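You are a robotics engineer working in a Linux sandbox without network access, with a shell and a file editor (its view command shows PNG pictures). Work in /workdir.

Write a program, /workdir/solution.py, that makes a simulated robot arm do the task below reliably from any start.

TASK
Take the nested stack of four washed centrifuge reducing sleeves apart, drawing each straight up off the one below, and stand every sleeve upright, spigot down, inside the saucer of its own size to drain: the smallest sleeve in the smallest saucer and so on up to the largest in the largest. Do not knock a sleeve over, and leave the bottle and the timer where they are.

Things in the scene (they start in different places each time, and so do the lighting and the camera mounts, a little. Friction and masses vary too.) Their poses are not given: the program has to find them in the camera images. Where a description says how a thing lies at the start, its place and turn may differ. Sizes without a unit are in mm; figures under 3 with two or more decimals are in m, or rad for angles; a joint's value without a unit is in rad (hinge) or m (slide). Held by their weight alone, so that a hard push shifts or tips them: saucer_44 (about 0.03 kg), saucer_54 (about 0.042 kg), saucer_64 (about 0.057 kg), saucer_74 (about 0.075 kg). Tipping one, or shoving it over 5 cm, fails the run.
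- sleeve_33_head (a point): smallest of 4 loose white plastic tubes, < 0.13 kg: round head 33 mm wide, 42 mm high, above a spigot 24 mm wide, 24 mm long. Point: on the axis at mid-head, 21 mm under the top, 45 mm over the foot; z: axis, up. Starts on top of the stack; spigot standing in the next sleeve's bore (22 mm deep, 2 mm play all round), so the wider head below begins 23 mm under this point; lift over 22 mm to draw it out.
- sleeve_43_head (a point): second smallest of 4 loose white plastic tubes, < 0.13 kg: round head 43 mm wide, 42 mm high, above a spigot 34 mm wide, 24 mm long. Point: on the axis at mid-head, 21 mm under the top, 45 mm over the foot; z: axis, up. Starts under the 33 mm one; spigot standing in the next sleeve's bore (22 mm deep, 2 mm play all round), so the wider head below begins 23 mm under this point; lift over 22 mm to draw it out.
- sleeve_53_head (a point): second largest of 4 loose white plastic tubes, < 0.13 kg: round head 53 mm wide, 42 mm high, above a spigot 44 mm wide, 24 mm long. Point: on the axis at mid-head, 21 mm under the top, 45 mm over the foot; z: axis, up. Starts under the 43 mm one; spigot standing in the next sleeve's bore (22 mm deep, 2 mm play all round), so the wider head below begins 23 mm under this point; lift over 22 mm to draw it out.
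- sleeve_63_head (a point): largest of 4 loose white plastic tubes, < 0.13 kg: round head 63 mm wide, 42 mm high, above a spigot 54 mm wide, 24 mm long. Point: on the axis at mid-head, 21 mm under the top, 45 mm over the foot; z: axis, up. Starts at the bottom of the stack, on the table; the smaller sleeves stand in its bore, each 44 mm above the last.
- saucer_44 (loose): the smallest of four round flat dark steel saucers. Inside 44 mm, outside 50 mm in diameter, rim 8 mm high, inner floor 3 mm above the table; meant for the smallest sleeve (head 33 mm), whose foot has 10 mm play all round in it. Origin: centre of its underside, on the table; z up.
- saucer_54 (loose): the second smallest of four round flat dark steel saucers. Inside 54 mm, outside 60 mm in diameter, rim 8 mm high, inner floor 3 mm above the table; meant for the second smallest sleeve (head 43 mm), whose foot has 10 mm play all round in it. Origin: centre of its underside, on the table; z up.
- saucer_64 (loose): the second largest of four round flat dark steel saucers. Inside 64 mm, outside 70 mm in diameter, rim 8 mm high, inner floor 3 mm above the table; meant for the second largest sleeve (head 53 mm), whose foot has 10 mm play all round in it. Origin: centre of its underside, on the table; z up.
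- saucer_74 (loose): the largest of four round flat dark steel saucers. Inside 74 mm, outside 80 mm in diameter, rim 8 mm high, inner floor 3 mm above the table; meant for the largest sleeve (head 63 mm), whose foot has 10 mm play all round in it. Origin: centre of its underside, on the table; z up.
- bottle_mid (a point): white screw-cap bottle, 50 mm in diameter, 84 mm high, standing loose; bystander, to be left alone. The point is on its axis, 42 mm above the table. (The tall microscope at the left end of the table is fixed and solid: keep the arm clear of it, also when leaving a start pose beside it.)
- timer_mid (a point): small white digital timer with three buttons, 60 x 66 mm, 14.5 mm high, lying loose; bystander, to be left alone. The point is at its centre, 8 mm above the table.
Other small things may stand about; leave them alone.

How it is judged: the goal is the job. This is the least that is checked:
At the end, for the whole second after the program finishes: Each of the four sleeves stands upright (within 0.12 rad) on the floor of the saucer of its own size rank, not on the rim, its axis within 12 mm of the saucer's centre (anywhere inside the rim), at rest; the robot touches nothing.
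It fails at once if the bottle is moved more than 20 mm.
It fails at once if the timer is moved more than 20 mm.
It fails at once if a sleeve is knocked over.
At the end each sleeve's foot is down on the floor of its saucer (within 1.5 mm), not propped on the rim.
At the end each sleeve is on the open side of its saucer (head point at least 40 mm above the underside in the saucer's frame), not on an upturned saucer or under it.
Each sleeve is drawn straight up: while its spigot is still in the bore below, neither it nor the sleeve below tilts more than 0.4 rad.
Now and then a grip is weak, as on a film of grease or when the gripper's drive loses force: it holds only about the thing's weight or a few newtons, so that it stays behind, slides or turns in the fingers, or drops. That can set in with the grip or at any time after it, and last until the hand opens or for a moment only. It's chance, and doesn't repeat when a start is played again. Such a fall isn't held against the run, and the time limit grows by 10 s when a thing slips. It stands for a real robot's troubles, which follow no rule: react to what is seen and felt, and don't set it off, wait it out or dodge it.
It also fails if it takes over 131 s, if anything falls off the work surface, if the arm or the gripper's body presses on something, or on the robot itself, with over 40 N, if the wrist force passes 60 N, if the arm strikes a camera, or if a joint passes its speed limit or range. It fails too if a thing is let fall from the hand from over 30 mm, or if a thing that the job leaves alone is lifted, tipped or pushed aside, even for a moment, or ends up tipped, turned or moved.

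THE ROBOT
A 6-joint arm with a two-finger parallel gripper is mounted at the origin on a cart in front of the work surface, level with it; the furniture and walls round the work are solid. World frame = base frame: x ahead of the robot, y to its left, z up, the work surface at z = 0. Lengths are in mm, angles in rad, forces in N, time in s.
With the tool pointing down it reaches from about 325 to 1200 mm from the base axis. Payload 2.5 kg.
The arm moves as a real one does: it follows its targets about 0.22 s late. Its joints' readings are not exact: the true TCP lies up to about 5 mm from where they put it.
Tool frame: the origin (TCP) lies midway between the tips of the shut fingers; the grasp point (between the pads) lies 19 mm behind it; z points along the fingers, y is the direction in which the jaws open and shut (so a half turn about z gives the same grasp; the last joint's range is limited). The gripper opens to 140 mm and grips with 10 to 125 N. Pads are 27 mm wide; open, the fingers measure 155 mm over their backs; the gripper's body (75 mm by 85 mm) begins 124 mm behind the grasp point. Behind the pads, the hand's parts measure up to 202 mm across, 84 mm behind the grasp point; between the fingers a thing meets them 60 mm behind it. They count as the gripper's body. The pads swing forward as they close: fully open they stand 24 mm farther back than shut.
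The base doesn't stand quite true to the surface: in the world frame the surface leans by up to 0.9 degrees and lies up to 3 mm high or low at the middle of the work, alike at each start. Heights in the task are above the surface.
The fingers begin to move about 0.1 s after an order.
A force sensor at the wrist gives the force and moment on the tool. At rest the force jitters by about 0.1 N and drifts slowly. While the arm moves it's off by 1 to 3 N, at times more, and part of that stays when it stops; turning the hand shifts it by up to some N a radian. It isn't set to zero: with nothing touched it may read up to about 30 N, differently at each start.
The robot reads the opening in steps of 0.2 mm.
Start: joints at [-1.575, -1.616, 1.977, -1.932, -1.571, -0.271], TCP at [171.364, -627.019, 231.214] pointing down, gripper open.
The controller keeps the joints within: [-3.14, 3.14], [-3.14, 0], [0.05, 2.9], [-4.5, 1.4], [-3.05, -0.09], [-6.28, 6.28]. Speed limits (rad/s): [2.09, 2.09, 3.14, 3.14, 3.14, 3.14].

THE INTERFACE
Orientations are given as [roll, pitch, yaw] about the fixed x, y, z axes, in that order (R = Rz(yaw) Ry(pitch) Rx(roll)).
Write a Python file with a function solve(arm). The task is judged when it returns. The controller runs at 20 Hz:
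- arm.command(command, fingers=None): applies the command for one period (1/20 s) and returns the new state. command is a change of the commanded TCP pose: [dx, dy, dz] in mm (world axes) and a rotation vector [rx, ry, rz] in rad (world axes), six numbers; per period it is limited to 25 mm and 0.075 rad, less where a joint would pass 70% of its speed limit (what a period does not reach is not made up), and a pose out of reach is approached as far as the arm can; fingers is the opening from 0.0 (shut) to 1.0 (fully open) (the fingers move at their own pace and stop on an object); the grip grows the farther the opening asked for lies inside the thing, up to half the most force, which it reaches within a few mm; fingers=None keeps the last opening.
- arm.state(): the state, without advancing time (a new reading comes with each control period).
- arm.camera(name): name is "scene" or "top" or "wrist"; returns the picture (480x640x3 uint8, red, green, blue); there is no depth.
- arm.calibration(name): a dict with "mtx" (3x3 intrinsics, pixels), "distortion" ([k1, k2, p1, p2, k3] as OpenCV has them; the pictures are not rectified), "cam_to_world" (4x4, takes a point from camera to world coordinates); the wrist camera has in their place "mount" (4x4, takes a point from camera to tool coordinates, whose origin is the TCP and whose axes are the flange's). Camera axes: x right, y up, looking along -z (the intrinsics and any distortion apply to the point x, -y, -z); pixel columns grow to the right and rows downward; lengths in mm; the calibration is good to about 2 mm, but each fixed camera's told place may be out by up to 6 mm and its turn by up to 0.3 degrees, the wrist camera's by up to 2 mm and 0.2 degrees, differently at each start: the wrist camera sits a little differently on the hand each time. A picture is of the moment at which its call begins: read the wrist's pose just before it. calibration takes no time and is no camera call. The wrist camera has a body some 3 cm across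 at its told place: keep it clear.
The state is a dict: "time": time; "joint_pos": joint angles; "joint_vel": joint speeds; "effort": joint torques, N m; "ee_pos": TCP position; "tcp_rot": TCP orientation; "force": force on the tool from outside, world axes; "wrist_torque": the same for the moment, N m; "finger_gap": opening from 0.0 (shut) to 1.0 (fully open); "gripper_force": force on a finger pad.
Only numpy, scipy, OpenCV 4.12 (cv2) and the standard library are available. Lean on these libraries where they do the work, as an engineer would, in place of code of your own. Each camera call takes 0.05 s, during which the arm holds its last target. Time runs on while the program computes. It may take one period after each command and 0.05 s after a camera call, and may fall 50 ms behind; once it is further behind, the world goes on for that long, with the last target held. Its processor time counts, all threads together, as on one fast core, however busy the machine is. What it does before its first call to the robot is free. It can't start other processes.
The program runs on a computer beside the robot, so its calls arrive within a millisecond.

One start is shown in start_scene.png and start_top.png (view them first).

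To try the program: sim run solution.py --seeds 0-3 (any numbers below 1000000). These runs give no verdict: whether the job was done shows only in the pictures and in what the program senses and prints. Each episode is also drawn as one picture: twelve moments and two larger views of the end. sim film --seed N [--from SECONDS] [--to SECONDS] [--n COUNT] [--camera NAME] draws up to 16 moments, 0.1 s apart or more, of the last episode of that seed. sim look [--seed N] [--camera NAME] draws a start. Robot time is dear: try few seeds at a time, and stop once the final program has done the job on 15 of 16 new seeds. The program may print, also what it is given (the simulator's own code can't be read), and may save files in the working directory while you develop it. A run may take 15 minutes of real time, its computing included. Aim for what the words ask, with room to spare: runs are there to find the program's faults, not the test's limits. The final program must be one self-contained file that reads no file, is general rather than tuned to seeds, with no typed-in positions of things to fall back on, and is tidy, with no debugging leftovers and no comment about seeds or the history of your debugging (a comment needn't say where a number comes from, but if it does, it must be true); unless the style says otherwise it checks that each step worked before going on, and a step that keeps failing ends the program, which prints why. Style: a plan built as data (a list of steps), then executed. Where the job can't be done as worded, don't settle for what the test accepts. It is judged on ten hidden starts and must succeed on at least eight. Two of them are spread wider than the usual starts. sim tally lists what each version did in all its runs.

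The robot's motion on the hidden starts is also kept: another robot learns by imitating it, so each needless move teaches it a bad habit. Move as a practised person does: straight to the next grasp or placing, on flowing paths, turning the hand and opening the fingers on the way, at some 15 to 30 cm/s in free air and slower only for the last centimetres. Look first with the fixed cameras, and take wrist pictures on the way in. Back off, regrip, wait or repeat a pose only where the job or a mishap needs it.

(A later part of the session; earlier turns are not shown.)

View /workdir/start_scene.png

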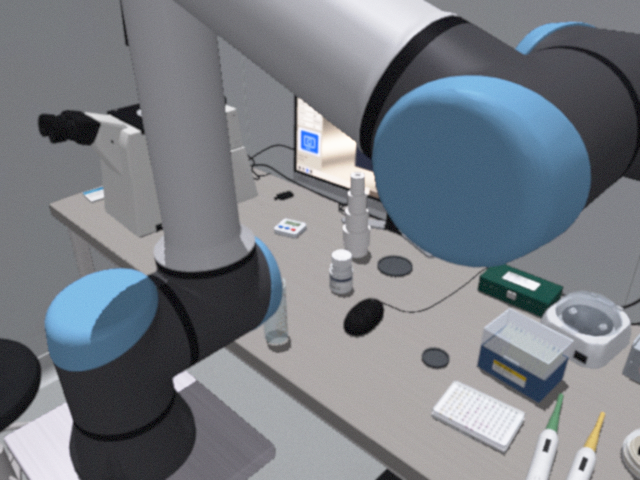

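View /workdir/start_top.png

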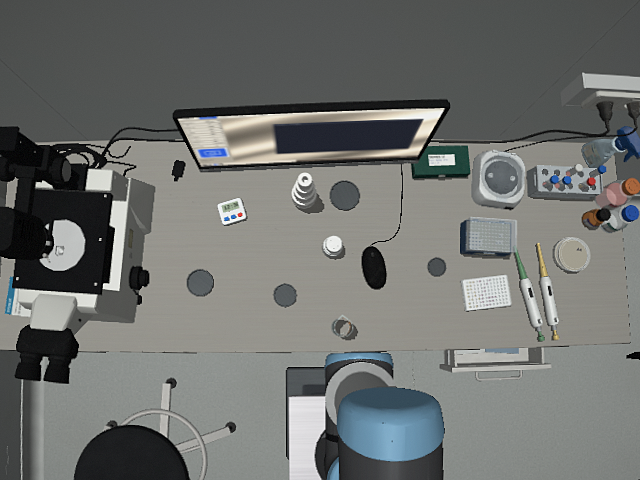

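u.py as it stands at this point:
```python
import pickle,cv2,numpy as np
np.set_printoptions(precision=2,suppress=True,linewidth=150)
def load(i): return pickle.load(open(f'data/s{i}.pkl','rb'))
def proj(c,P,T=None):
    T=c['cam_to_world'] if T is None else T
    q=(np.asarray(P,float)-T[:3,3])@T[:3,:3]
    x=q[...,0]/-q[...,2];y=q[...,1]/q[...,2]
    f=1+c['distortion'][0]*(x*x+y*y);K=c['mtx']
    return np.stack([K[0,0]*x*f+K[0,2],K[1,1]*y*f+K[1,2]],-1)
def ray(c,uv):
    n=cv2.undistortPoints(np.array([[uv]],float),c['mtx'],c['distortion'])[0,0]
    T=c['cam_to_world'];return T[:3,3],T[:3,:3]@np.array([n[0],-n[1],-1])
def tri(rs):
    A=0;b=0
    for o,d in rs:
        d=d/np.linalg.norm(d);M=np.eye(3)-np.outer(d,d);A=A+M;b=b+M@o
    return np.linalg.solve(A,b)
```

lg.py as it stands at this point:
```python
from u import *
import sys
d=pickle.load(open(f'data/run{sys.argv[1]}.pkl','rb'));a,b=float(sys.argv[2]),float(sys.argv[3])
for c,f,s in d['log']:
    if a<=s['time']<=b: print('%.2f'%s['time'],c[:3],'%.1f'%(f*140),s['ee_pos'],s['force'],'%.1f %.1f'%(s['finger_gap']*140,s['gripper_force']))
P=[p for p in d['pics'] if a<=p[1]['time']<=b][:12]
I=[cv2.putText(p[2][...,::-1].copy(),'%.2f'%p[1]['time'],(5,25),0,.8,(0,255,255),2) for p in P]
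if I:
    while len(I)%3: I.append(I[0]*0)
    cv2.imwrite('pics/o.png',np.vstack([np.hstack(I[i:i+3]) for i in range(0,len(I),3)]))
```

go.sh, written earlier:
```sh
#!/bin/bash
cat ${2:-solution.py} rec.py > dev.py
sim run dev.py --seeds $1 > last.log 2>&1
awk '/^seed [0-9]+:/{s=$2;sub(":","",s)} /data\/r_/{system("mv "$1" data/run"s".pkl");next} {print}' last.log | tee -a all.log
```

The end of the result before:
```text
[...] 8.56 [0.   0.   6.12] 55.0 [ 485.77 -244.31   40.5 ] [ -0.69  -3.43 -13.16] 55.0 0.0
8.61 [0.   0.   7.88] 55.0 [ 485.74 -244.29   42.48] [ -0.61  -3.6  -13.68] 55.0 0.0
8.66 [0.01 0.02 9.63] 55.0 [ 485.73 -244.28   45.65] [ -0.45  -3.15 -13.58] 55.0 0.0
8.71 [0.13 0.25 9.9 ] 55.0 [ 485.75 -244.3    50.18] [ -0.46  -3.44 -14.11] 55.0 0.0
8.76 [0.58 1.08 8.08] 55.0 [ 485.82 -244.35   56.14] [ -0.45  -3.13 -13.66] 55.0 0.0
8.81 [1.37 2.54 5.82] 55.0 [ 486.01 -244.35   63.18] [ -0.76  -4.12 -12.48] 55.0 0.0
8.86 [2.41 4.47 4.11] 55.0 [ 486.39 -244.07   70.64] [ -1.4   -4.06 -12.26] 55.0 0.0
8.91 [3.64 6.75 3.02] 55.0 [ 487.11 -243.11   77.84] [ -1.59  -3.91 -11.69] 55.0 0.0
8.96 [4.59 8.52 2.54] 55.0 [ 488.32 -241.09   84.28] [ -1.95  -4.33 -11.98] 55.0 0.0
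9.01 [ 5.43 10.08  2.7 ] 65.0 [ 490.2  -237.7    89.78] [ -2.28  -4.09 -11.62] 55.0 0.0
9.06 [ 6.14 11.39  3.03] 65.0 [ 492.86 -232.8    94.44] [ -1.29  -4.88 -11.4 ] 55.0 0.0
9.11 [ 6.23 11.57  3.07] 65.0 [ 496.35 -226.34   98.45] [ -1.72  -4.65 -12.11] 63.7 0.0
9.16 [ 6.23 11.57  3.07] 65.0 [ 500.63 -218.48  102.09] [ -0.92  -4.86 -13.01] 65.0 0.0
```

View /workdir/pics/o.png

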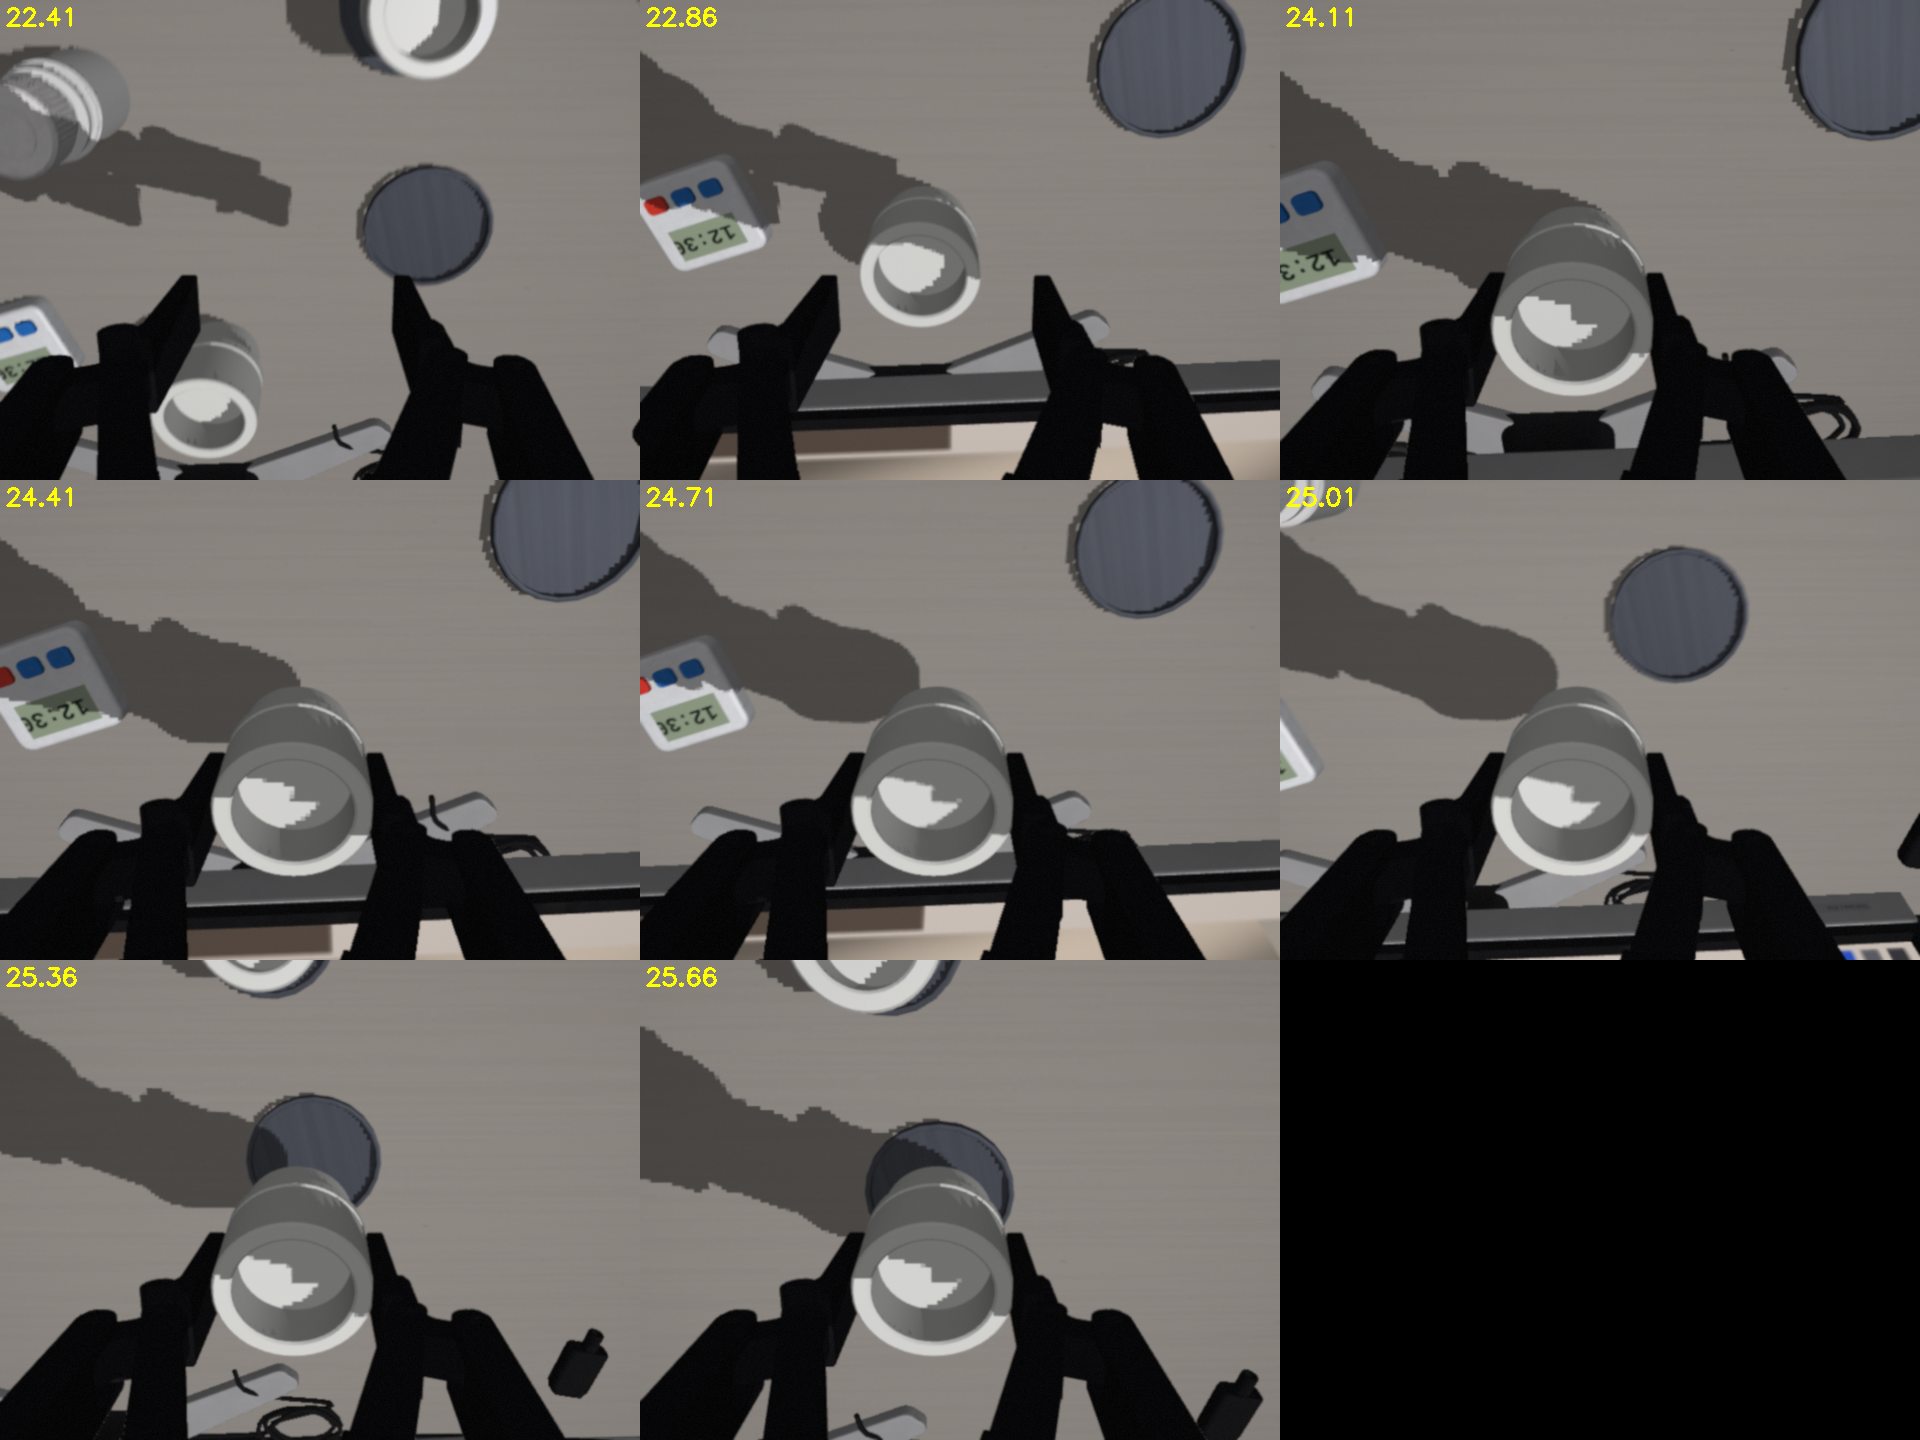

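```bash
cd /workdir; ./go.sh 3-12 > /dev/null; cat > filt.sh <<'E'
python3 - <<'P'
import re
for l in open('/workdir/last.log'):
    l=l.rstrip()
    if 'held' in l:
        v=[float(x) for x in re.findall(r'-?\d+\.?\d*',l)]
        if abs(v[2])>1.5 or abs(v[3])>3 or v[6]<.55 or v[9]<10: print(l)
    elif not re.search('saucer \d \[|stack \d|drawn|data/|printed',l): print(l[:200].replace("(forces smoothed over 0.04 s; joint_speed as a share of its limit)",""))
P
E
bash filt.sh 2>/dev/null
```

```text
seed 3: ran (26.24 s, 0.09 s of it while the program computed)
  peaks : {'wrist_N': 15.23, 'joint_speed': 0.41}
    touch 0 [567.8 329.8   3. ]
    touch 1 [615.2  77.8   3.4]
    touch 2 [454.  345.6   3.4]
    touch 3 [662.4 -32.2   5.4]
seed 4: ran (28.52 s, 0.12 s of it while the program computed)
  peaks : {'wrist_N': 17.79, 'joint_speed': 0.37}
    touch 0 [ 4.261e+02  3.551e+02 -3.000e-01]
    touch 1 [666.1 272.8  -1.4]
    touch 2 [617.3 -52.8   1.3]
    touch 3 [ 435.4 -190.2   -0.7]
seed 5: ran (28.56 s, 0.11 s of it while the program computed)
  peaks : {'wrist_N': 19.09, 'joint_speed': 0.38}
      held 0 5.71 [-1.1  3.5  0.5 -0.2] 0.73 0.77 32.0 12.0
    touch 0 [517.6  47.1   2.5]
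    touch 1 [474.7 171.4   1.6]
    touch 2 [619.5  24.8   1.9]
    touch 3 [569.  315.8   1. ]
seed 6: ran (26.42 s, 0.07 s of it while the program computed)
  peaks : {'wrist_N': 16.54, 'joint_speed': 0.39}
      held 0 5.12 [ 1.6 -2.8  0.6  0.4] 0.8 0.79 31.9 11.9
      held 0 5.83 [ 1.6 -0.8  0.7  0.1] 0.88 0.72 31.9 11.9
    touch 0 [625.7  16.6   2.9]
      held 1 11.43 [ 1.7 -0.6  0.9 -0.3] 0.89 0.85 42.0 12.5
    touch 1 [517.4  57.9   3.4]
    touch 2 [ 472.2 -207.8    5.3]
    touch 3 [424.1 199.    3.4]
seed 7: ran (26.89 s, 0.14 s of it while the program computed)
  peaks : {'wrist_N': 18.52, 'joint_speed': 0.43}
    touch 0 [ 513.9 -175.7    5.5]
    touch 1 [666.6 143.4   3.3]
    touch 2 [387.3 376.3   2.9]
    touch 3 [615.5 -93.4   4.7]
seed 8: ran (25.31 s, 0.11 s of it while the program computed)
  peaks : {'wrist_N': 17.03, 'joint_speed': 0.44}
    touch 0 [599.7  -5.4   3. ]
    touch 1 [645.6 289.3   1.6]
    touch 2 [590.   97.9   3.6]
    touch 3 [429.9 211.8   4.5]
seed 9: ran (26.44 s, 0.09 s of it while the program computed)
  peaks : {'wrist_N': 19.46, 'joint_speed': 0.37}
      held 0 5.24 [ 2.2 -3.   0.8  0.3] 0.74 1.0 31.9 11.7
    touch 0 [449.9 101.3   3.7]
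    touch 1 [599.7 329.6   0.9]
    touch 2 [645.7 -83.3   3.6]
    touch 3 [474.4 214.8   2.1]
seed 10: ran (29.35 s, 0.1 s of it while the program computed)
  peaks : {'wrist_N': 19.55, 'joint_speed': 0.46}
      held 0 3.95 [ 1.7 -2.6 -0.3  0.4] 0.72 0.8 32.0 12.4
      held 0 4.3 [ 1.6 -0.4 -0.3 -0.2] 0.7 0.8 32.0 12.4
    touch 0 [675.9   9.6   1.6]
    touch 1 [437.1 242.9   2.1]
    touch 2 [656.4 257.7   1.1]
    touch 3 [516.4  76.6   3.1]
seed 11: ran (28.36 s, 0.11 s of it while the program computed)
  peaks : {'wrist_N': 15.04, 'joint_speed': 0.45}
      held 0 3.96 [ 2.4 -3.2  0.8  0.3] 0.55 0.83 32.0 12.3
    touch 0 [408.9 337.2   0.9]
    touch 1 [485.5  77.4   3.4]
      held 2 17.31 [ 0.5  4.1  1.  -0.3] 0.62 0.89 51.9 12.8
    touch 2 [683.4 -82.5   4.7]
    touch 3 [620.8  75.8   3.5]
seed 12: ran (27.32 s, 0.12 s of it while the program computed)
  peaks : {'wrist_N': 24.19, 'joint_speed': 0.43}
      held 0 5.02 [ 1.7 -1.   0.1 -0. ] 0.79 0.77 32.0 12.0
    touch 0 [599.1 312.7   0.6]
    touch 1 [ 452.3 -197.5    5.7]
    touch 2 [439.1 258.7   2.7]
    touch 3 [670.2 131.1   3.5]
10 run
```

```bash
cd /workdir; grep -A45 'seed 4:' last.log | grep -v saucer; python3 - <<'E'
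from u import *
for n in [0,2]+list(range(3,13)):
    d=pickle.load(open(f'data/run{n}.pkl','rb'))
    L=d['log'];out=[]
    for i in range(1,len(L)):
        if L[i][1]>L[i-1][1]+.12 and L[i-1][2]['gripper_force']>0:
            f=np.array([l[2]['force'][2] for l in L[i-10:i+2]]);out.append((f.max()-np.median(f[:6]),L[i-3][2]['gripper_force']))
    print(n,np.array(out).ravel())
E
```

```bash
cd /workdir; ./go.sh 13-24 > /dev/null; bash filt.sh 2>/dev/null
```

```text
seed 4: ran (28.52 s, 0.12 s of it while the program computed)
  peaks (forces smoothed over 0.04 s; joint_speed as a share of its limit): {'wrist_N': 17.79, 'joint_speed': 0.37}
  printed:
    stack 0 [ 4.6 -5.8  0.2] 0.86 0.17
    stack 0 [ 7.7 -4.8 -1.5] 0.86 0.71
    stack 0 [ 0.7  0.3 -1. ] 0.91 1.0
      held 0 5.27 [ 1.4 -2.6  0.5  0.1] 0.79 1.0 32.0 12.4
      held 0 5.62 [ 0.6 -1.1  0.5  0. ] 0.88 1.0 32.0 12.4
      held 0 5.97 [ 1.3 -1.2  0.5 -0.2] 0.85 1.0 32.0 12.4
      held 0 6.32 [ 0.5 -1.1  0.6  0.1] 0.87 0.96 32.0 12.4
      held 0 6.67 [ 0.7 -1.1  0.5  0. ] 0.88 1.0 32.0 12.4
      held 0 7.02 [ 0.8 -1.   0.5 -0.1] 0.87 1.0 32.0 12.4
      held 0 7.37 [ 0.8 -0.8  0.5 -0.1] 0.88 1.0 32.0 12.4
    touch 0 [ 4.261e+02  3.551e+02 -3.000e-01]
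    stack 1 [ 2.2  0.3 -0.7] 0.88 0.51
    stack 1 [ 0.5  0.1 -0.8] 0.9 1.0
      held 1 11.77 [ 1.5 -3.   0.6  0.1] 0.85 1.0 42.0 13.3
      held 1 12.07 [ 0.9 -1.   0.6 -0.4] 0.88 1.0 42.0 13.3
      held 1 12.37 [ 0.8 -1.   0.6 -0.3] 0.88 1.0 42.0 13.3
      held 1 12.72 [ 1.5 -0.9  0.6 -0.7] 0.88 1.0 42.0 13.3
      held 1 13.07 [ 1.3 -0.7  0.6 -0.7] 0.88 1.0 42.0 13.3
    touch 1 [666.1 272.8  -1.4]
    stack 2 [-0.1 -0.6  0.6] 0.87 0.88
    stack 2 [-0.1  0.2 -0.4] 0.93 1.0
      held 2 16.82 [ 0.8 -1.2  0.6 -0.2] 0.83 1.0 51.9 13.8
      held 2 17.12 [ 1.4 -1.   0.6 -0.6] 0.87 1.0 51.9 13.8
      held 2 17.42 [ 1.5 -1.   0.6 -0.7] 0.86 1.0 51.9 13.8
      held 2 17.77 [ 1.1 -0.9  0.6 -0.5] 0.9 1.0 51.9 13.8
      held 2 18.07 [ 1.2 -0.7  0.6 -0.6] 0.9 1.0 51.9 13.8
      held 2 18.37 [ 1.2 -0.7  0.6 -0.7] 0.91 1.0 51.9 13.8
    touch 2 [617.3 -52.8   1.3]
    stack 3 [-0.9  0.8 -0. ] 0.89 1.0
    stack 3 [ 0.8 -0.6  0.3] 0.88 1.0
      held 3 22.37 [ 0.9 -0.8  0.6 -0.2] 0.85 1.0 62.1 14.2
0 [23.53 11.2  18.36 11.95 16.09 12.7  17.35 13.18]
2 [21.25 11.89 17.12 12.44 16.89 13.29 17.1  13.55]
3 [15.7  11.26 13.6  12.36 16.65 12.46 16.86 12.97]
4 [13.73 12.4  14.32 13.29 18.82 13.92  0.41 15.91]
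5 [19.85 12.29 15.95 12.81 18.9  13.7  15.15 13.67]
6 [15.84 11.94 16.59 12.51 18.84 13.16 15.87 13.56]
7 [19.55 11.64 12.67 12.17 17.96 12.67 18.57 13.48]
8 [17.52 12.04 13.11 12.4  18.39 12.79 15.88 13.03]
9 [20.4  11.74 12.76 12.63 18.2  13.17 14.97 13.81]
10 [13.17 12.37 14.26 12.71 15.08 13.29 21.26 14.02]
11 [13.74 12.31 15.91 12.59 15.59 12.82 16.85 13.43]
12 [16.53 12.05 25.44 12.5  15.13 12.98 17.29 13.25]
```

```text
seed 13: ran (26.37 s, 0.12 s of it while the program computed)
  peaks : {'wrist_N': 19.58, 'joint_speed': 0.39}
      held 0 5.12 [ 1.6 -2.8  1.1  0.2] 0.66 1.0 31.9 11.1
      held 0 5.47 [-1.8  5.6  1.2 -0.5] 0.62 1.0 31.9 11.1
    touch 0 [474.9 123.4   5.4]
      held 1 10.07 [ 2.7 -2.   0.7  0.3] 0.5 1.0 42.0 11.8
      held 1 10.37 [ 2.4 -0.9  1.1 -0.1] 0.56 1.0 42.0 11.8
    touch 1 [512.1 270.3   4. ]
      held 2 15.32 [-1.7  3.3  0.9 -0.5] 0.54 1.0 51.9 12.4
    touch 2 [ 415.8 -178.8    7.3]
    touch 3 [620.2 263.2   2.8]
seed 14: ran (25.99 s, 0.09 s of it while the program computed)
  peaks : {'wrist_N': 20.48, 'joint_speed': 0.41}
    touch 0 [529.8  35.3   5.4]
    touch 1 [ 506.5 -151.     6.2]
    touch 2 [623.4 126.7   4. ]
    touch 3 [666.8 255.2   3.3]
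seed 15: ran (28.32 s, 0.12 s of it while the program computed)
  peaks : {'wrist_N': 17.11, 'joint_speed': 0.41}
      held 0 5.42 [ 1.5 -3.2 -1.2  0.4] 0.82 1.0 31.9 12.0
    touch 0 [663.6   6.6   2.9]
      held 1 11.78 [ 2.1  2.3 -0.9 -1. ] 0.83 1.0 42.0 12.3
      held 1 12.07 [ 2.1 -1.3 -1.2  0.3] 0.86 1.0 42.0 12.3
      held 1 12.43 [ 2.  -1.2 -1.2  0.3] 0.89 1.0 42.0 12.3
      held 1 12.72 [ 1.8 -1.2 -1.2  0.3] 0.89 1.0 42.0 12.3
      held 1 13.07 [ 1.6 -1.2 -1.3  0.5] 0.88 1.0 42.0 12.3
      held 1 13.43 [ 1.8 -0.7 -1.2  0.2] 0.87 1.0 42.0 12.3
      held 1 13.72 [ 1.7 -1.1 -1.3  0.4] 0.88 1.0 42.0 12.3
      held 1 14.07 [ 1.8 -0.9 -1.2  0.2] 0.88 1.0 42.0 12.3
    touch 1 [ 494.9 -163.8    5.3]
      held 2 18.52 [ 2.5 -3.4 -0.8  0.8] 0.7 1.0 51.9 13.3
      held 2 18.88 [ 2.4 -1.1 -1.1 -0.4] 0.86 1.0 51.9 13.3
      held 2 19.18 [ 2.3 -1.  -1.1 -0.3] 0.9 1.0 51.9 13.3
      held 2 19.48 [ 2.4 -0.9 -1.1 -0.4] 0.91 1.0 51.9 13.3
      held 2 19.77 [ 2.3 -0.9 -1.1 -0.5] 0.9 1.0 51.9 13.3
    touch 2 [605.8 241.5   1.1]
      held 3 23.68 [ 2.3 -0.1 -0.9  0.7] 0.83 1.0 61.9 13.1
      held 3 23.98 [ 2.4 -0.1 -0.9  0.6] 0.82 1.0 61.9 13.1
      held 3 24.27 [ 2.5 -0.1 -0.9  0.6] 0.81 1.0 61.9 13.1
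      held 3 24.62 [ 2.1 -0.4 -0.9  1. ] 0.86 1.0 61.9 13.1
      held 3 24.93 [ 2.  -0.5 -1.   1.1] 0.91 1.0 61.9 13.1
    touch 3 [389.3 357.9   2.8]
seed 16: ran (28.73 s, 0.18 s of it while the program computed)
  peaks : {'wrist_N': 17.19, 'joint_speed': 0.46}
      held 0 4.03 [ 1.6 -1.1  0.3  0.1] 0.77 1.0 31.9 11.8
      held 0 4.38 [ 1.7 -0.9  0.3  0.1] 0.81 1.0 31.9 11.8
    touch 0 [614.9 115.4   2.9]
    touch 1 [412.8 238.    3.6]
    touch 2 [620.5 -23.3   4.6]
    touch 3 [457.7 406.7   2.9]
seed 17: ran (27.85 s, 0.1 s of it while the program computed)
  peaks : {'wrist_N': 19.37, 'joint_speed': 0.4}
      held 0 4.65 [ 0.1  3.7  0.1 -0.3] 0.72 0.75 31.9 11.8
    touch 0 [692.2 103.    2.4]
    touch 1 [460.1 141.    3.7]
    touch 2 [580.7 270.8   1.8]
    touch 3 [396.3 334.6   2.8]
seed 18: ran (28.13 s, 0.08 s of it while the program computed)
  peaks : {'wrist_N': 22.05, 'joint_speed': 0.37}
    touch 0 [438.3 368.4   3.1]
    touch 1 [515.   90.2   5.3]
    touch 2 [ 460.  -171.     7.7]
    touch 3 [673.9 -12.6   6.2]
seed 19: ran (25.81 s, 0.11 s of it while the program computed)
  peaks : {'wrist_N': 16.67, 'joint_speed': 0.44}
    touch 0 [443.9 315.5   1. ]
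    touch 1 [ 396.1 -194.4    5.4]
    touch 2 [451.9 162.5   4.1]
    touch 3 [655.3  91.9   2.8]
seed 20: ran (29.83 s, 0.18 s of it while the program computed)
  peaks : {'wrist_N': 20.63, 'joint_speed': 0.41}
    touch 0 [634.7 176.2   3.7]
    touch 1 [ 426.9 -215.2    6.8]
    touch 2 [599.4 336.3   3.4]
    touch 3 [497.9  47.8   5.7]
seed 21: ran (32.51 s, 0.21 s of it while the program computed)
  peaks : {'wrist_N': 18.02, 'joint_speed': 0.41}
      held 0 3.94 [ 0.9  3.8  0.4 -0.3] 0.81 0.77 31.9 12.0
    touch 0 [5.991e+02 3.507e+02 4.000e-01]
    touch 1 [600.4  75.    2.4]
    touch 2 [446.9 299.8   2.3]
    touch 3 [466.5 186.    3.4]
seed 22: ran (26.2 s, 0.1 s of it while the program computed)
  peaks : {'wrist_N': 18.77, 'joint_speed': 0.41}
      held 0 4.55 [-0.6  3.5  0.3 -0.2] 0.65 0.78 31.9 11.9
    touch 0 [466.2  50.8   3.4]
    touch 1 [598.3  92.6   2.8]
    touch 2 [457.4 219.6   2.2]
    touch 3 [ 411.6 -157.2    4.7]
seed 23: ran (25.7 s, 0.25 s of it while the program computed)
  peaks : {'wrist_N': 24.31, 'joint_speed': 0.42}
    touch 0 [490.5 173.3   4.1]
    touch 1 [430.5 309.8   4. ]
      held 2 16.3 [ 0.5  4.8  0.4 -0.4] 0.63 0.89 51.9 12.1
    touch 2 [608.1 154.2   5.1]
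    touch 3 [ 489.  -219.7    9.5]
seed 24: ran (27.06 s, 0.11 s of it while the program computed)
  peaks : {'wrist_N': 25.94, 'joint_speed': 0.42}
    touch 0 [691.  -41.4   3.1]
    touch 1 [ 406.2 -239.8    5.1]
    touch 2 [6.201e+02 1.714e+02 6.000e-01]
    touch 3 [484.9 247.2   1.5]
12 run
```

```bash
cd /workdir; python3 lg.py 4 24 27.2; python3 - <<'E'
from u import *
for n in range(13,25):
    d=pickle.load(open(f'data/run{n}.pkl','rb'))
    L=d['log'];out=[]
    for i in range(1,len(L)):
        if L[i][1]>L[i-1][1]+.12 and L[i-1][2]['gripper_force']>0:
            f=np.array([l[2]['force'][2] for l in L[i-10:i+2]]);out.append((f.max()-np.median(f[:6]),L[i-3][2]['gripper_force']))
    print(n,np.array(out).ravel())
E
```

```text
24.02 [ -9.14 -18.99   0.  ] 61.5 [501.25 -78.81 105.68] [-9.46 -0.1  -3.81] 62.1 14.2
24.07 [ -9.14 -18.99   0.  ] 61.5 [494.78 -88.7  105.61] [-8.29  1.51 -3.12] 61.9 14.1
24.12 [ -5.17 -13.03  -0.  ] 61.5 [488.28 -99.96 105.6 ] [-8.72  1.47 -3.67] 61.9 14.1
24.17 [ -4.25 -11.65  -0.02] 61.5 [ 481.54 -112.69  105.52] [-8.79  1.5  -4.32] 61.9 14.1
24.22 [-3.53 -9.94 -0.17] 61.5 [ 475.08 -125.82  105.44] [-9.8   0.42 -4.18] 61.9 14.1
24.27 [-4.38 -6.57 -0.82] 61.5 [ 469.17 -138.64  105.38] [-10.33  -0.59  -4.49] 61.9 14.1
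24.37 [-4.41 -4.59 -3.88] 61.5 [ 459.01 -160.64  105.08] [-9.98 -1.27 -3.62] 61.9 14.1
24.42 [-1.88 -2.82 -8.49] 61.5 [ 454.95 -168.63  104.62] [-9.94 -0.58 -3.81] 61.9 14.1
24.47 [-0.35 -0.52 -8.33] 61.5 [ 451.34 -175.22  103.18] [-9.21 -0.73 -3.  ] 61.9 14.1
24.52 [-0.06 -0.09 -9.47] 61.5 [ 448.23 -180.45  100.01] [-10.25  -0.32  -3.1 ] 61.9 14.1
24.57 [-0.   -0.01 -8.01] 61.5 [ 445.79 -184.32   95.19] [-10.11   0.45  -2.95] 61.9 14.1
24.67 [ 0.08  0.73 -8.74] 61.5 [ 442.74 -188.89   82.77] [-10.18   0.35  -4.99] 61.9 14.1
24.72 [ 0.    0.   -6.75] 61.5 [ 441.85 -190.     76.93] [-9.47  0.22 -2.94] 61.9 14.1
24.77 [ 0.   0.  -4.5] 61.5 [ 441.36 -190.72   70.99] [-8.65 -0.24 -3.1 ] 61.9 14.1
24.82 [ 0.    0.   -4.22] 61.5 [ 441.01 -191.1    64.91] [-9.55 -0.43 -3.53] 61.9 14.1
24.87 [ 0.    0.   -2.65] 61.5 [ 440.74 -191.27   59.11] [-9.83 -0.18 -3.76] 61.9 14.1
24.97 [ 0.04  0.24 -0.96] 61.5 [ 440.41 -191.38   49.43] [-9.89 -0.49 -4.85] 61.9 14.1
25.02 [ 0.   0.  -0.6] 61.5 [ 440.24 -191.28   45.97] [-9.72 -0.93 -4.29] 61.9 14.1
25.07 [ 0.   0.  -0.6] 61.5 [ 440.18 -191.22   43.41] [-9.37 -0.12 -4.74] 61.9 14.1
25.12 [ 0.   0.  -0.6] 61.5 [ 440.14 -191.17   41.49] [-9.46  0.21 -4.23] 61.9 14.1
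25.17 [ 0.   0.  -0.6] 61.5 [ 440.14 -191.14   40.03] [-9.9   0.1  -3.81] 61.9 14.1
25.22 [ 0.   0.  -0.6] 61.5 [ 440.14 -191.11   38.86] [-9.66  0.41 -3.58] 61.9 14.1
25.27 [ 0.   0.  -0.6] 61.5 [ 440.14 -191.1    37.89] [-9.41  0.34 -3.92] 61.9 14.1
25.32 [ 0.   0.  -0.6] 61.5 [ 440.14 -191.09   37.05] [-9.87  0.17 -4.21] 61.9 14.1
25.37 [ 0.   0.  -0.6] 61.5 [ 440.15 -191.09   36.3 ] [-9.59 -0.07 -3.76] 61.9 14.1
25.42 [ 0.   0.  -0.6] 61.5 [ 440.15 -191.1    35.63] [-9.72  0.28 -3.8 ] 61.9 14.1
25.47 [ 0.   0.  -0.6] 61.5 [ 440.16 -191.1    34.99] [-9.92  0.05 -3.94] 61.9 14.1
25.52 [ 0.   0.  -0.6] 61.5 [ 440.16 -191.1    34.33] [-9.44  0.32 -2.78] 62.1 14.2
25.57 [ 0.   0.  -0.6] 61.5 [ 440.23 -191.15   33.77] [-9.56  0.33 -1.48] 62.1 14.5
25.62 [ 0.   0.  -0.6] 61.5 [ 440.27 -191.19   33.2 ] [-9.79  0.76 -1.7 ] 62.1 14.7
25.67 [ 0.   0.  -0.6] 61.5 [ 440.28 -191.2    32.6 ] [-9.37  0.57 -1.48] 62.1 15.0
25.72 [ 0.   0.  -0.6] 61.5 [ 440.28 -191.2    31.99] [-9.6   0.73 -1.52] 62.1 15.2
25.77 [ 0.   0.  -0.6] 61.5 [ 440.28 -191.2    31.39] [-9.92  0.52 -1.4 ] 62.1 15.4
25.82 [ 0.   0.  -0.6] 61.5 [ 440.28 -191.21   30.79] [-9.58  0.47 -1.51] 62.1 15.7
25.87 [ 0.   0.  -0.6] 61.5 [ 440.29 -191.22   30.2 ] [-9.56  0.53 -1.55] 62.1 15.9
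25.92 [ 0.   0.  -0.6] 61.5 [ 440.29 -191.22   29.6 ] [-9.71  0.6  -1.09] 62.1 16.1
25.97 [ 0.09 -0.09  2.66] 61.5 [ 440.29 -191.22   29.  ] [-9.42  0.5  -1.4 ] 62.1 16.3
26.02 [0. 0. 0.] 85.0 [ 440.26 -191.21   28.62] [-9.85  0.37 -1.76] 62.1 16.5
26.07 [0. 0. 0.] 85.0 [ 440.25 -191.2    28.66] [-9.46  0.3  -3.71] 62.1 16.3
26.12 [0. 0. 0.] 85.0 [ 440.23 -191.16   28.83] [-9.86  0.37 -2.8 ] 71.9 0.0
26.17 [-0.    0.    0.94] 85.0 [ 440.25 -191.18   29.04] [-9.59  0.33 -2.72] 83.4 0.0
26.22 [0.   0.   2.58] 85.0 [ 440.24 -191.17   29.27] [-9.81  0.31 -3.31] 84.9 0.0
26.27 [0.   0.   4.36] 85.0 [ 440.23 -191.17   29.75] [-9.56  0.11 -3.36] 85.1 0.0
26.32 [0.   0.   6.12] 85.0 [ 440.2  -191.14   30.81] [-9.89  0.23 -3.76] 85.1 0.0
26.37 [0.   0.   7.87] 85.0 [ 440.17 -191.11   32.78] [-10.17   0.49  -4.31] 85.1 0.0
26.42 [0.   0.   9.62] 85.0 [ 440.16 -191.1    35.94] [-9.87 -0.12 -3.86] 85.1 0.0
26.47 [ 0.    0.   10.57] 85.0 [ 440.19 -191.14   40.47] [-10.26   0.2   -4.07] 85.1 0.0
26.52 [0.   0.   9.01] 85.0 [ 440.26 -191.22   46.45] [-10.57  -0.17  -4.1 ] 85.1 0.0
26.57 [0.   0.   7.26] 85.0 [ 440.38 -191.37   53.66] [-9.96 -0.1  -3.73] 85.1 0.0
26.62 [0.   0.   5.51] 85.0 [ 440.54 -191.54   61.51] [-9.74  0.55 -2.89] 85.1 0.0
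26.67 [0.   0.   3.74] 85.0 [ 440.66 -191.68   69.35] [-9.14  0.55 -3.36] 85.1 0.0
26.72 [0.   0.   1.79] 85.0 [ 440.74 -191.76   76.63] [-9.15 -0.2  -2.14] 85.1 0.0
26.77 [0.   0.   0.61] 85.0 [ 440.77 -191.78   82.95] [-9.01 -0.04 -3.32] 85.1 0.0
26.82 [0. 0. 0.] 85.0 [ 440.75 -191.76   88.03] [-9.53 -0.17 -2.69] 85.1 0.0
26.87 [0. 0. 0.] 85.0 [ 440.69 -191.69   91.82] [-9.61  0.47 -2.56] 85.1 0.0
26.92 [0. 0. 0.] 85.0 [ 440.62 -191.6    94.47] [-9.8   0.27 -2.47] 85.1 0.0
26.97 [0. 0. 0.] 85.0 [ 440.54 -191.51   96.26] [-9.59  0.31 -2.86] 85.1 0.0
27.02 [0. 0. 0.] 85.0 [ 440.47 -191.43   97.44] [-9.52  0.12 -3.17] 85.1 0.0
27.07 [0. 0. 0.] 85.0 [ 440.41 -191.36   98.2 ] [-9.73  0.39 -2.89] 85.1 0.0
13 [18.31 11.1  15.42 11.77 21.69 12.41 15.64 13.2 ]
14 [17.41 11.22 21.6  12.06 15.29 12.59 14.24 13.01]
15 [15.91 11.97 18.41 12.34 16.51 13.32 18.26 13.14]
16 [15.99 11.78 18.35 12.22 15.17 12.82 15.76 13.2 ]
17 [16.12 11.78 20.08 12.26 16.86 12.99 16.38 13.36]
18 [18.24 11.41 17.13 11.9  23.64 12.29 17.52 12.64]
19 [15.05 12.15 18.17 12.59 16.91 12.77 14.72 13.67]
20 [16.51 11.33 22.12 12.08 13.39 12.34 21.51 12.93]
21 [12.86 12.   18.83 12.61 18.55 12.94 16.81 13.43]
22 [16.25 11.93 14.58 12.52 16.86 13.27 20.36 13.89]
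23 [17.16 11.44 14.41 11.94 20.87 12.37 25.9  12.18]
24 [17.36 11.86 27.36 12.69 18.79 13.43 16.1  13.76]
```

```bash
cd /workdir; python3 - <<'E'
from u import *
import re
R=[];s=None
for l in open('all.log'):
    m=re.match(r'seed (\d+):',l)
    if m:s=int(m[1])
    if 'touch' in l:
        v=[float(x) for x in l.split('[')[1].strip(' ]\n').split()]
        if not(s==4 and 'touch 3' in l): R.append([s]+v)
R=np.array(R);S=np.unique(R[:,0])
A=np.c_[R[:,1]-530,R[:,2]-100,(R[:,:1]==S)*1.]
p=np.linalg.lstsq(A,R[:,3]-3,rcond=None)[0];print(p[:2]*1000,p[2:],p[2:].mean(),(A@p-R[:,3]+3).std(),abs(A@p-R[:,3]+3).max())
def fk(q):
    T=np.eye(4);O=[]
    for t,d,a,al in zip(q,[180.7,0,0,174.15,119.85,116.55],[0,-612.7,-571.55,0,0,0],[np.pi/2,0,0,np.pi/2,-np.pi/2,0]):
        c,s,ca,sa=np.cos(t),np.sin(t),np.cos(al),np.sin(al)
        T=T@np.array([[c,-s*ca,s*sa,a*c],[s,c*ca,-c*sa,a*s],[0,sa,ca,d],[0,0,0,1]]);O.append(T[:3,3]*[-1,-1,1])
    return np.array(O)
print(fk([-1.575,-1.616,1.977,-1.932,-1.571,-0.271]))
I=[]
for n in (4,13,15,23,20,17):
    d=pickle.load(open(f'data/run{n}.pkl','rb'));im=d['pics'][4 if n!=23 else 23][2];g=cv2.cvtColor(im,cv2.COLOR_RGB2GRAY)
    print(n,np.median(g[:270]),np.percentile(g[440:,90:170],[10,50,90]));I.append(im[...,::-1])
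cv2.imwrite('pics/o.png',np.vstack([np.hstack(I[:3]),np.hstack(I[3:])]))
E
```

View /workdir/pics/o.png

```text
[-4.71 -7.01] [ 1.65  0.16  1.57 -2.3  -0.9   0.07  0.91  0.69 -0.08 -0.5   0.23  0.36  1.9   1.73  0.14  1.07  0.47  2.32  0.08  1.85  0.01 -0.28  2.59 -0.79] 0.5389441486695058 0.5186795973576985 1.4799712226581399
[[  -0.     -0.    180.7 ]
 [   0.12   27.69  792.77]
 [  -2.13 -507.02  590.9 ]
 [ 172.02 -507.75  590.9 ]
 [ 171.51 -627.6   590.92]
 [ 171.49 -627.62  474.37]]
4 151.0 [ 4.  7. 16.]
13 150.0 [ 9. 11. 34.]
15 135.0 [ 4.  6. 28.]
23 140.0 [ 9. 13. 97.]
20 123.0 [ 7. 10. 63.]
17 153.0 [ 7. 10. 18.]
```

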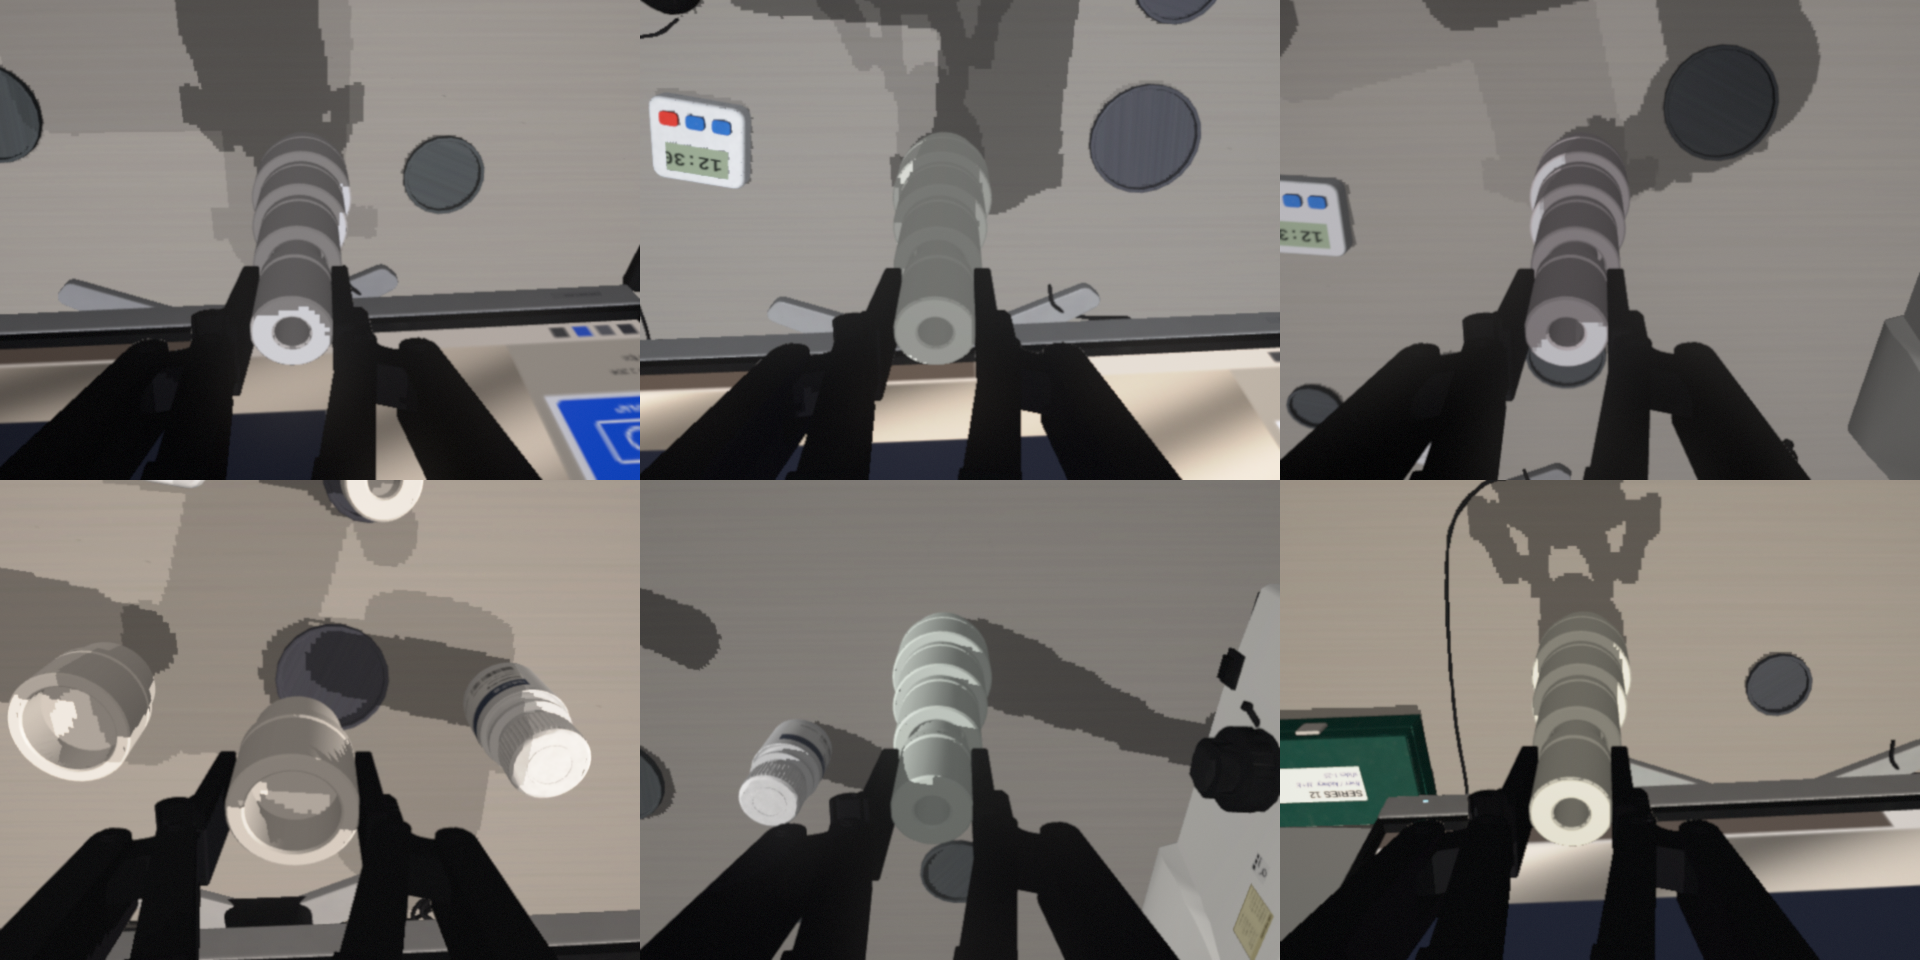

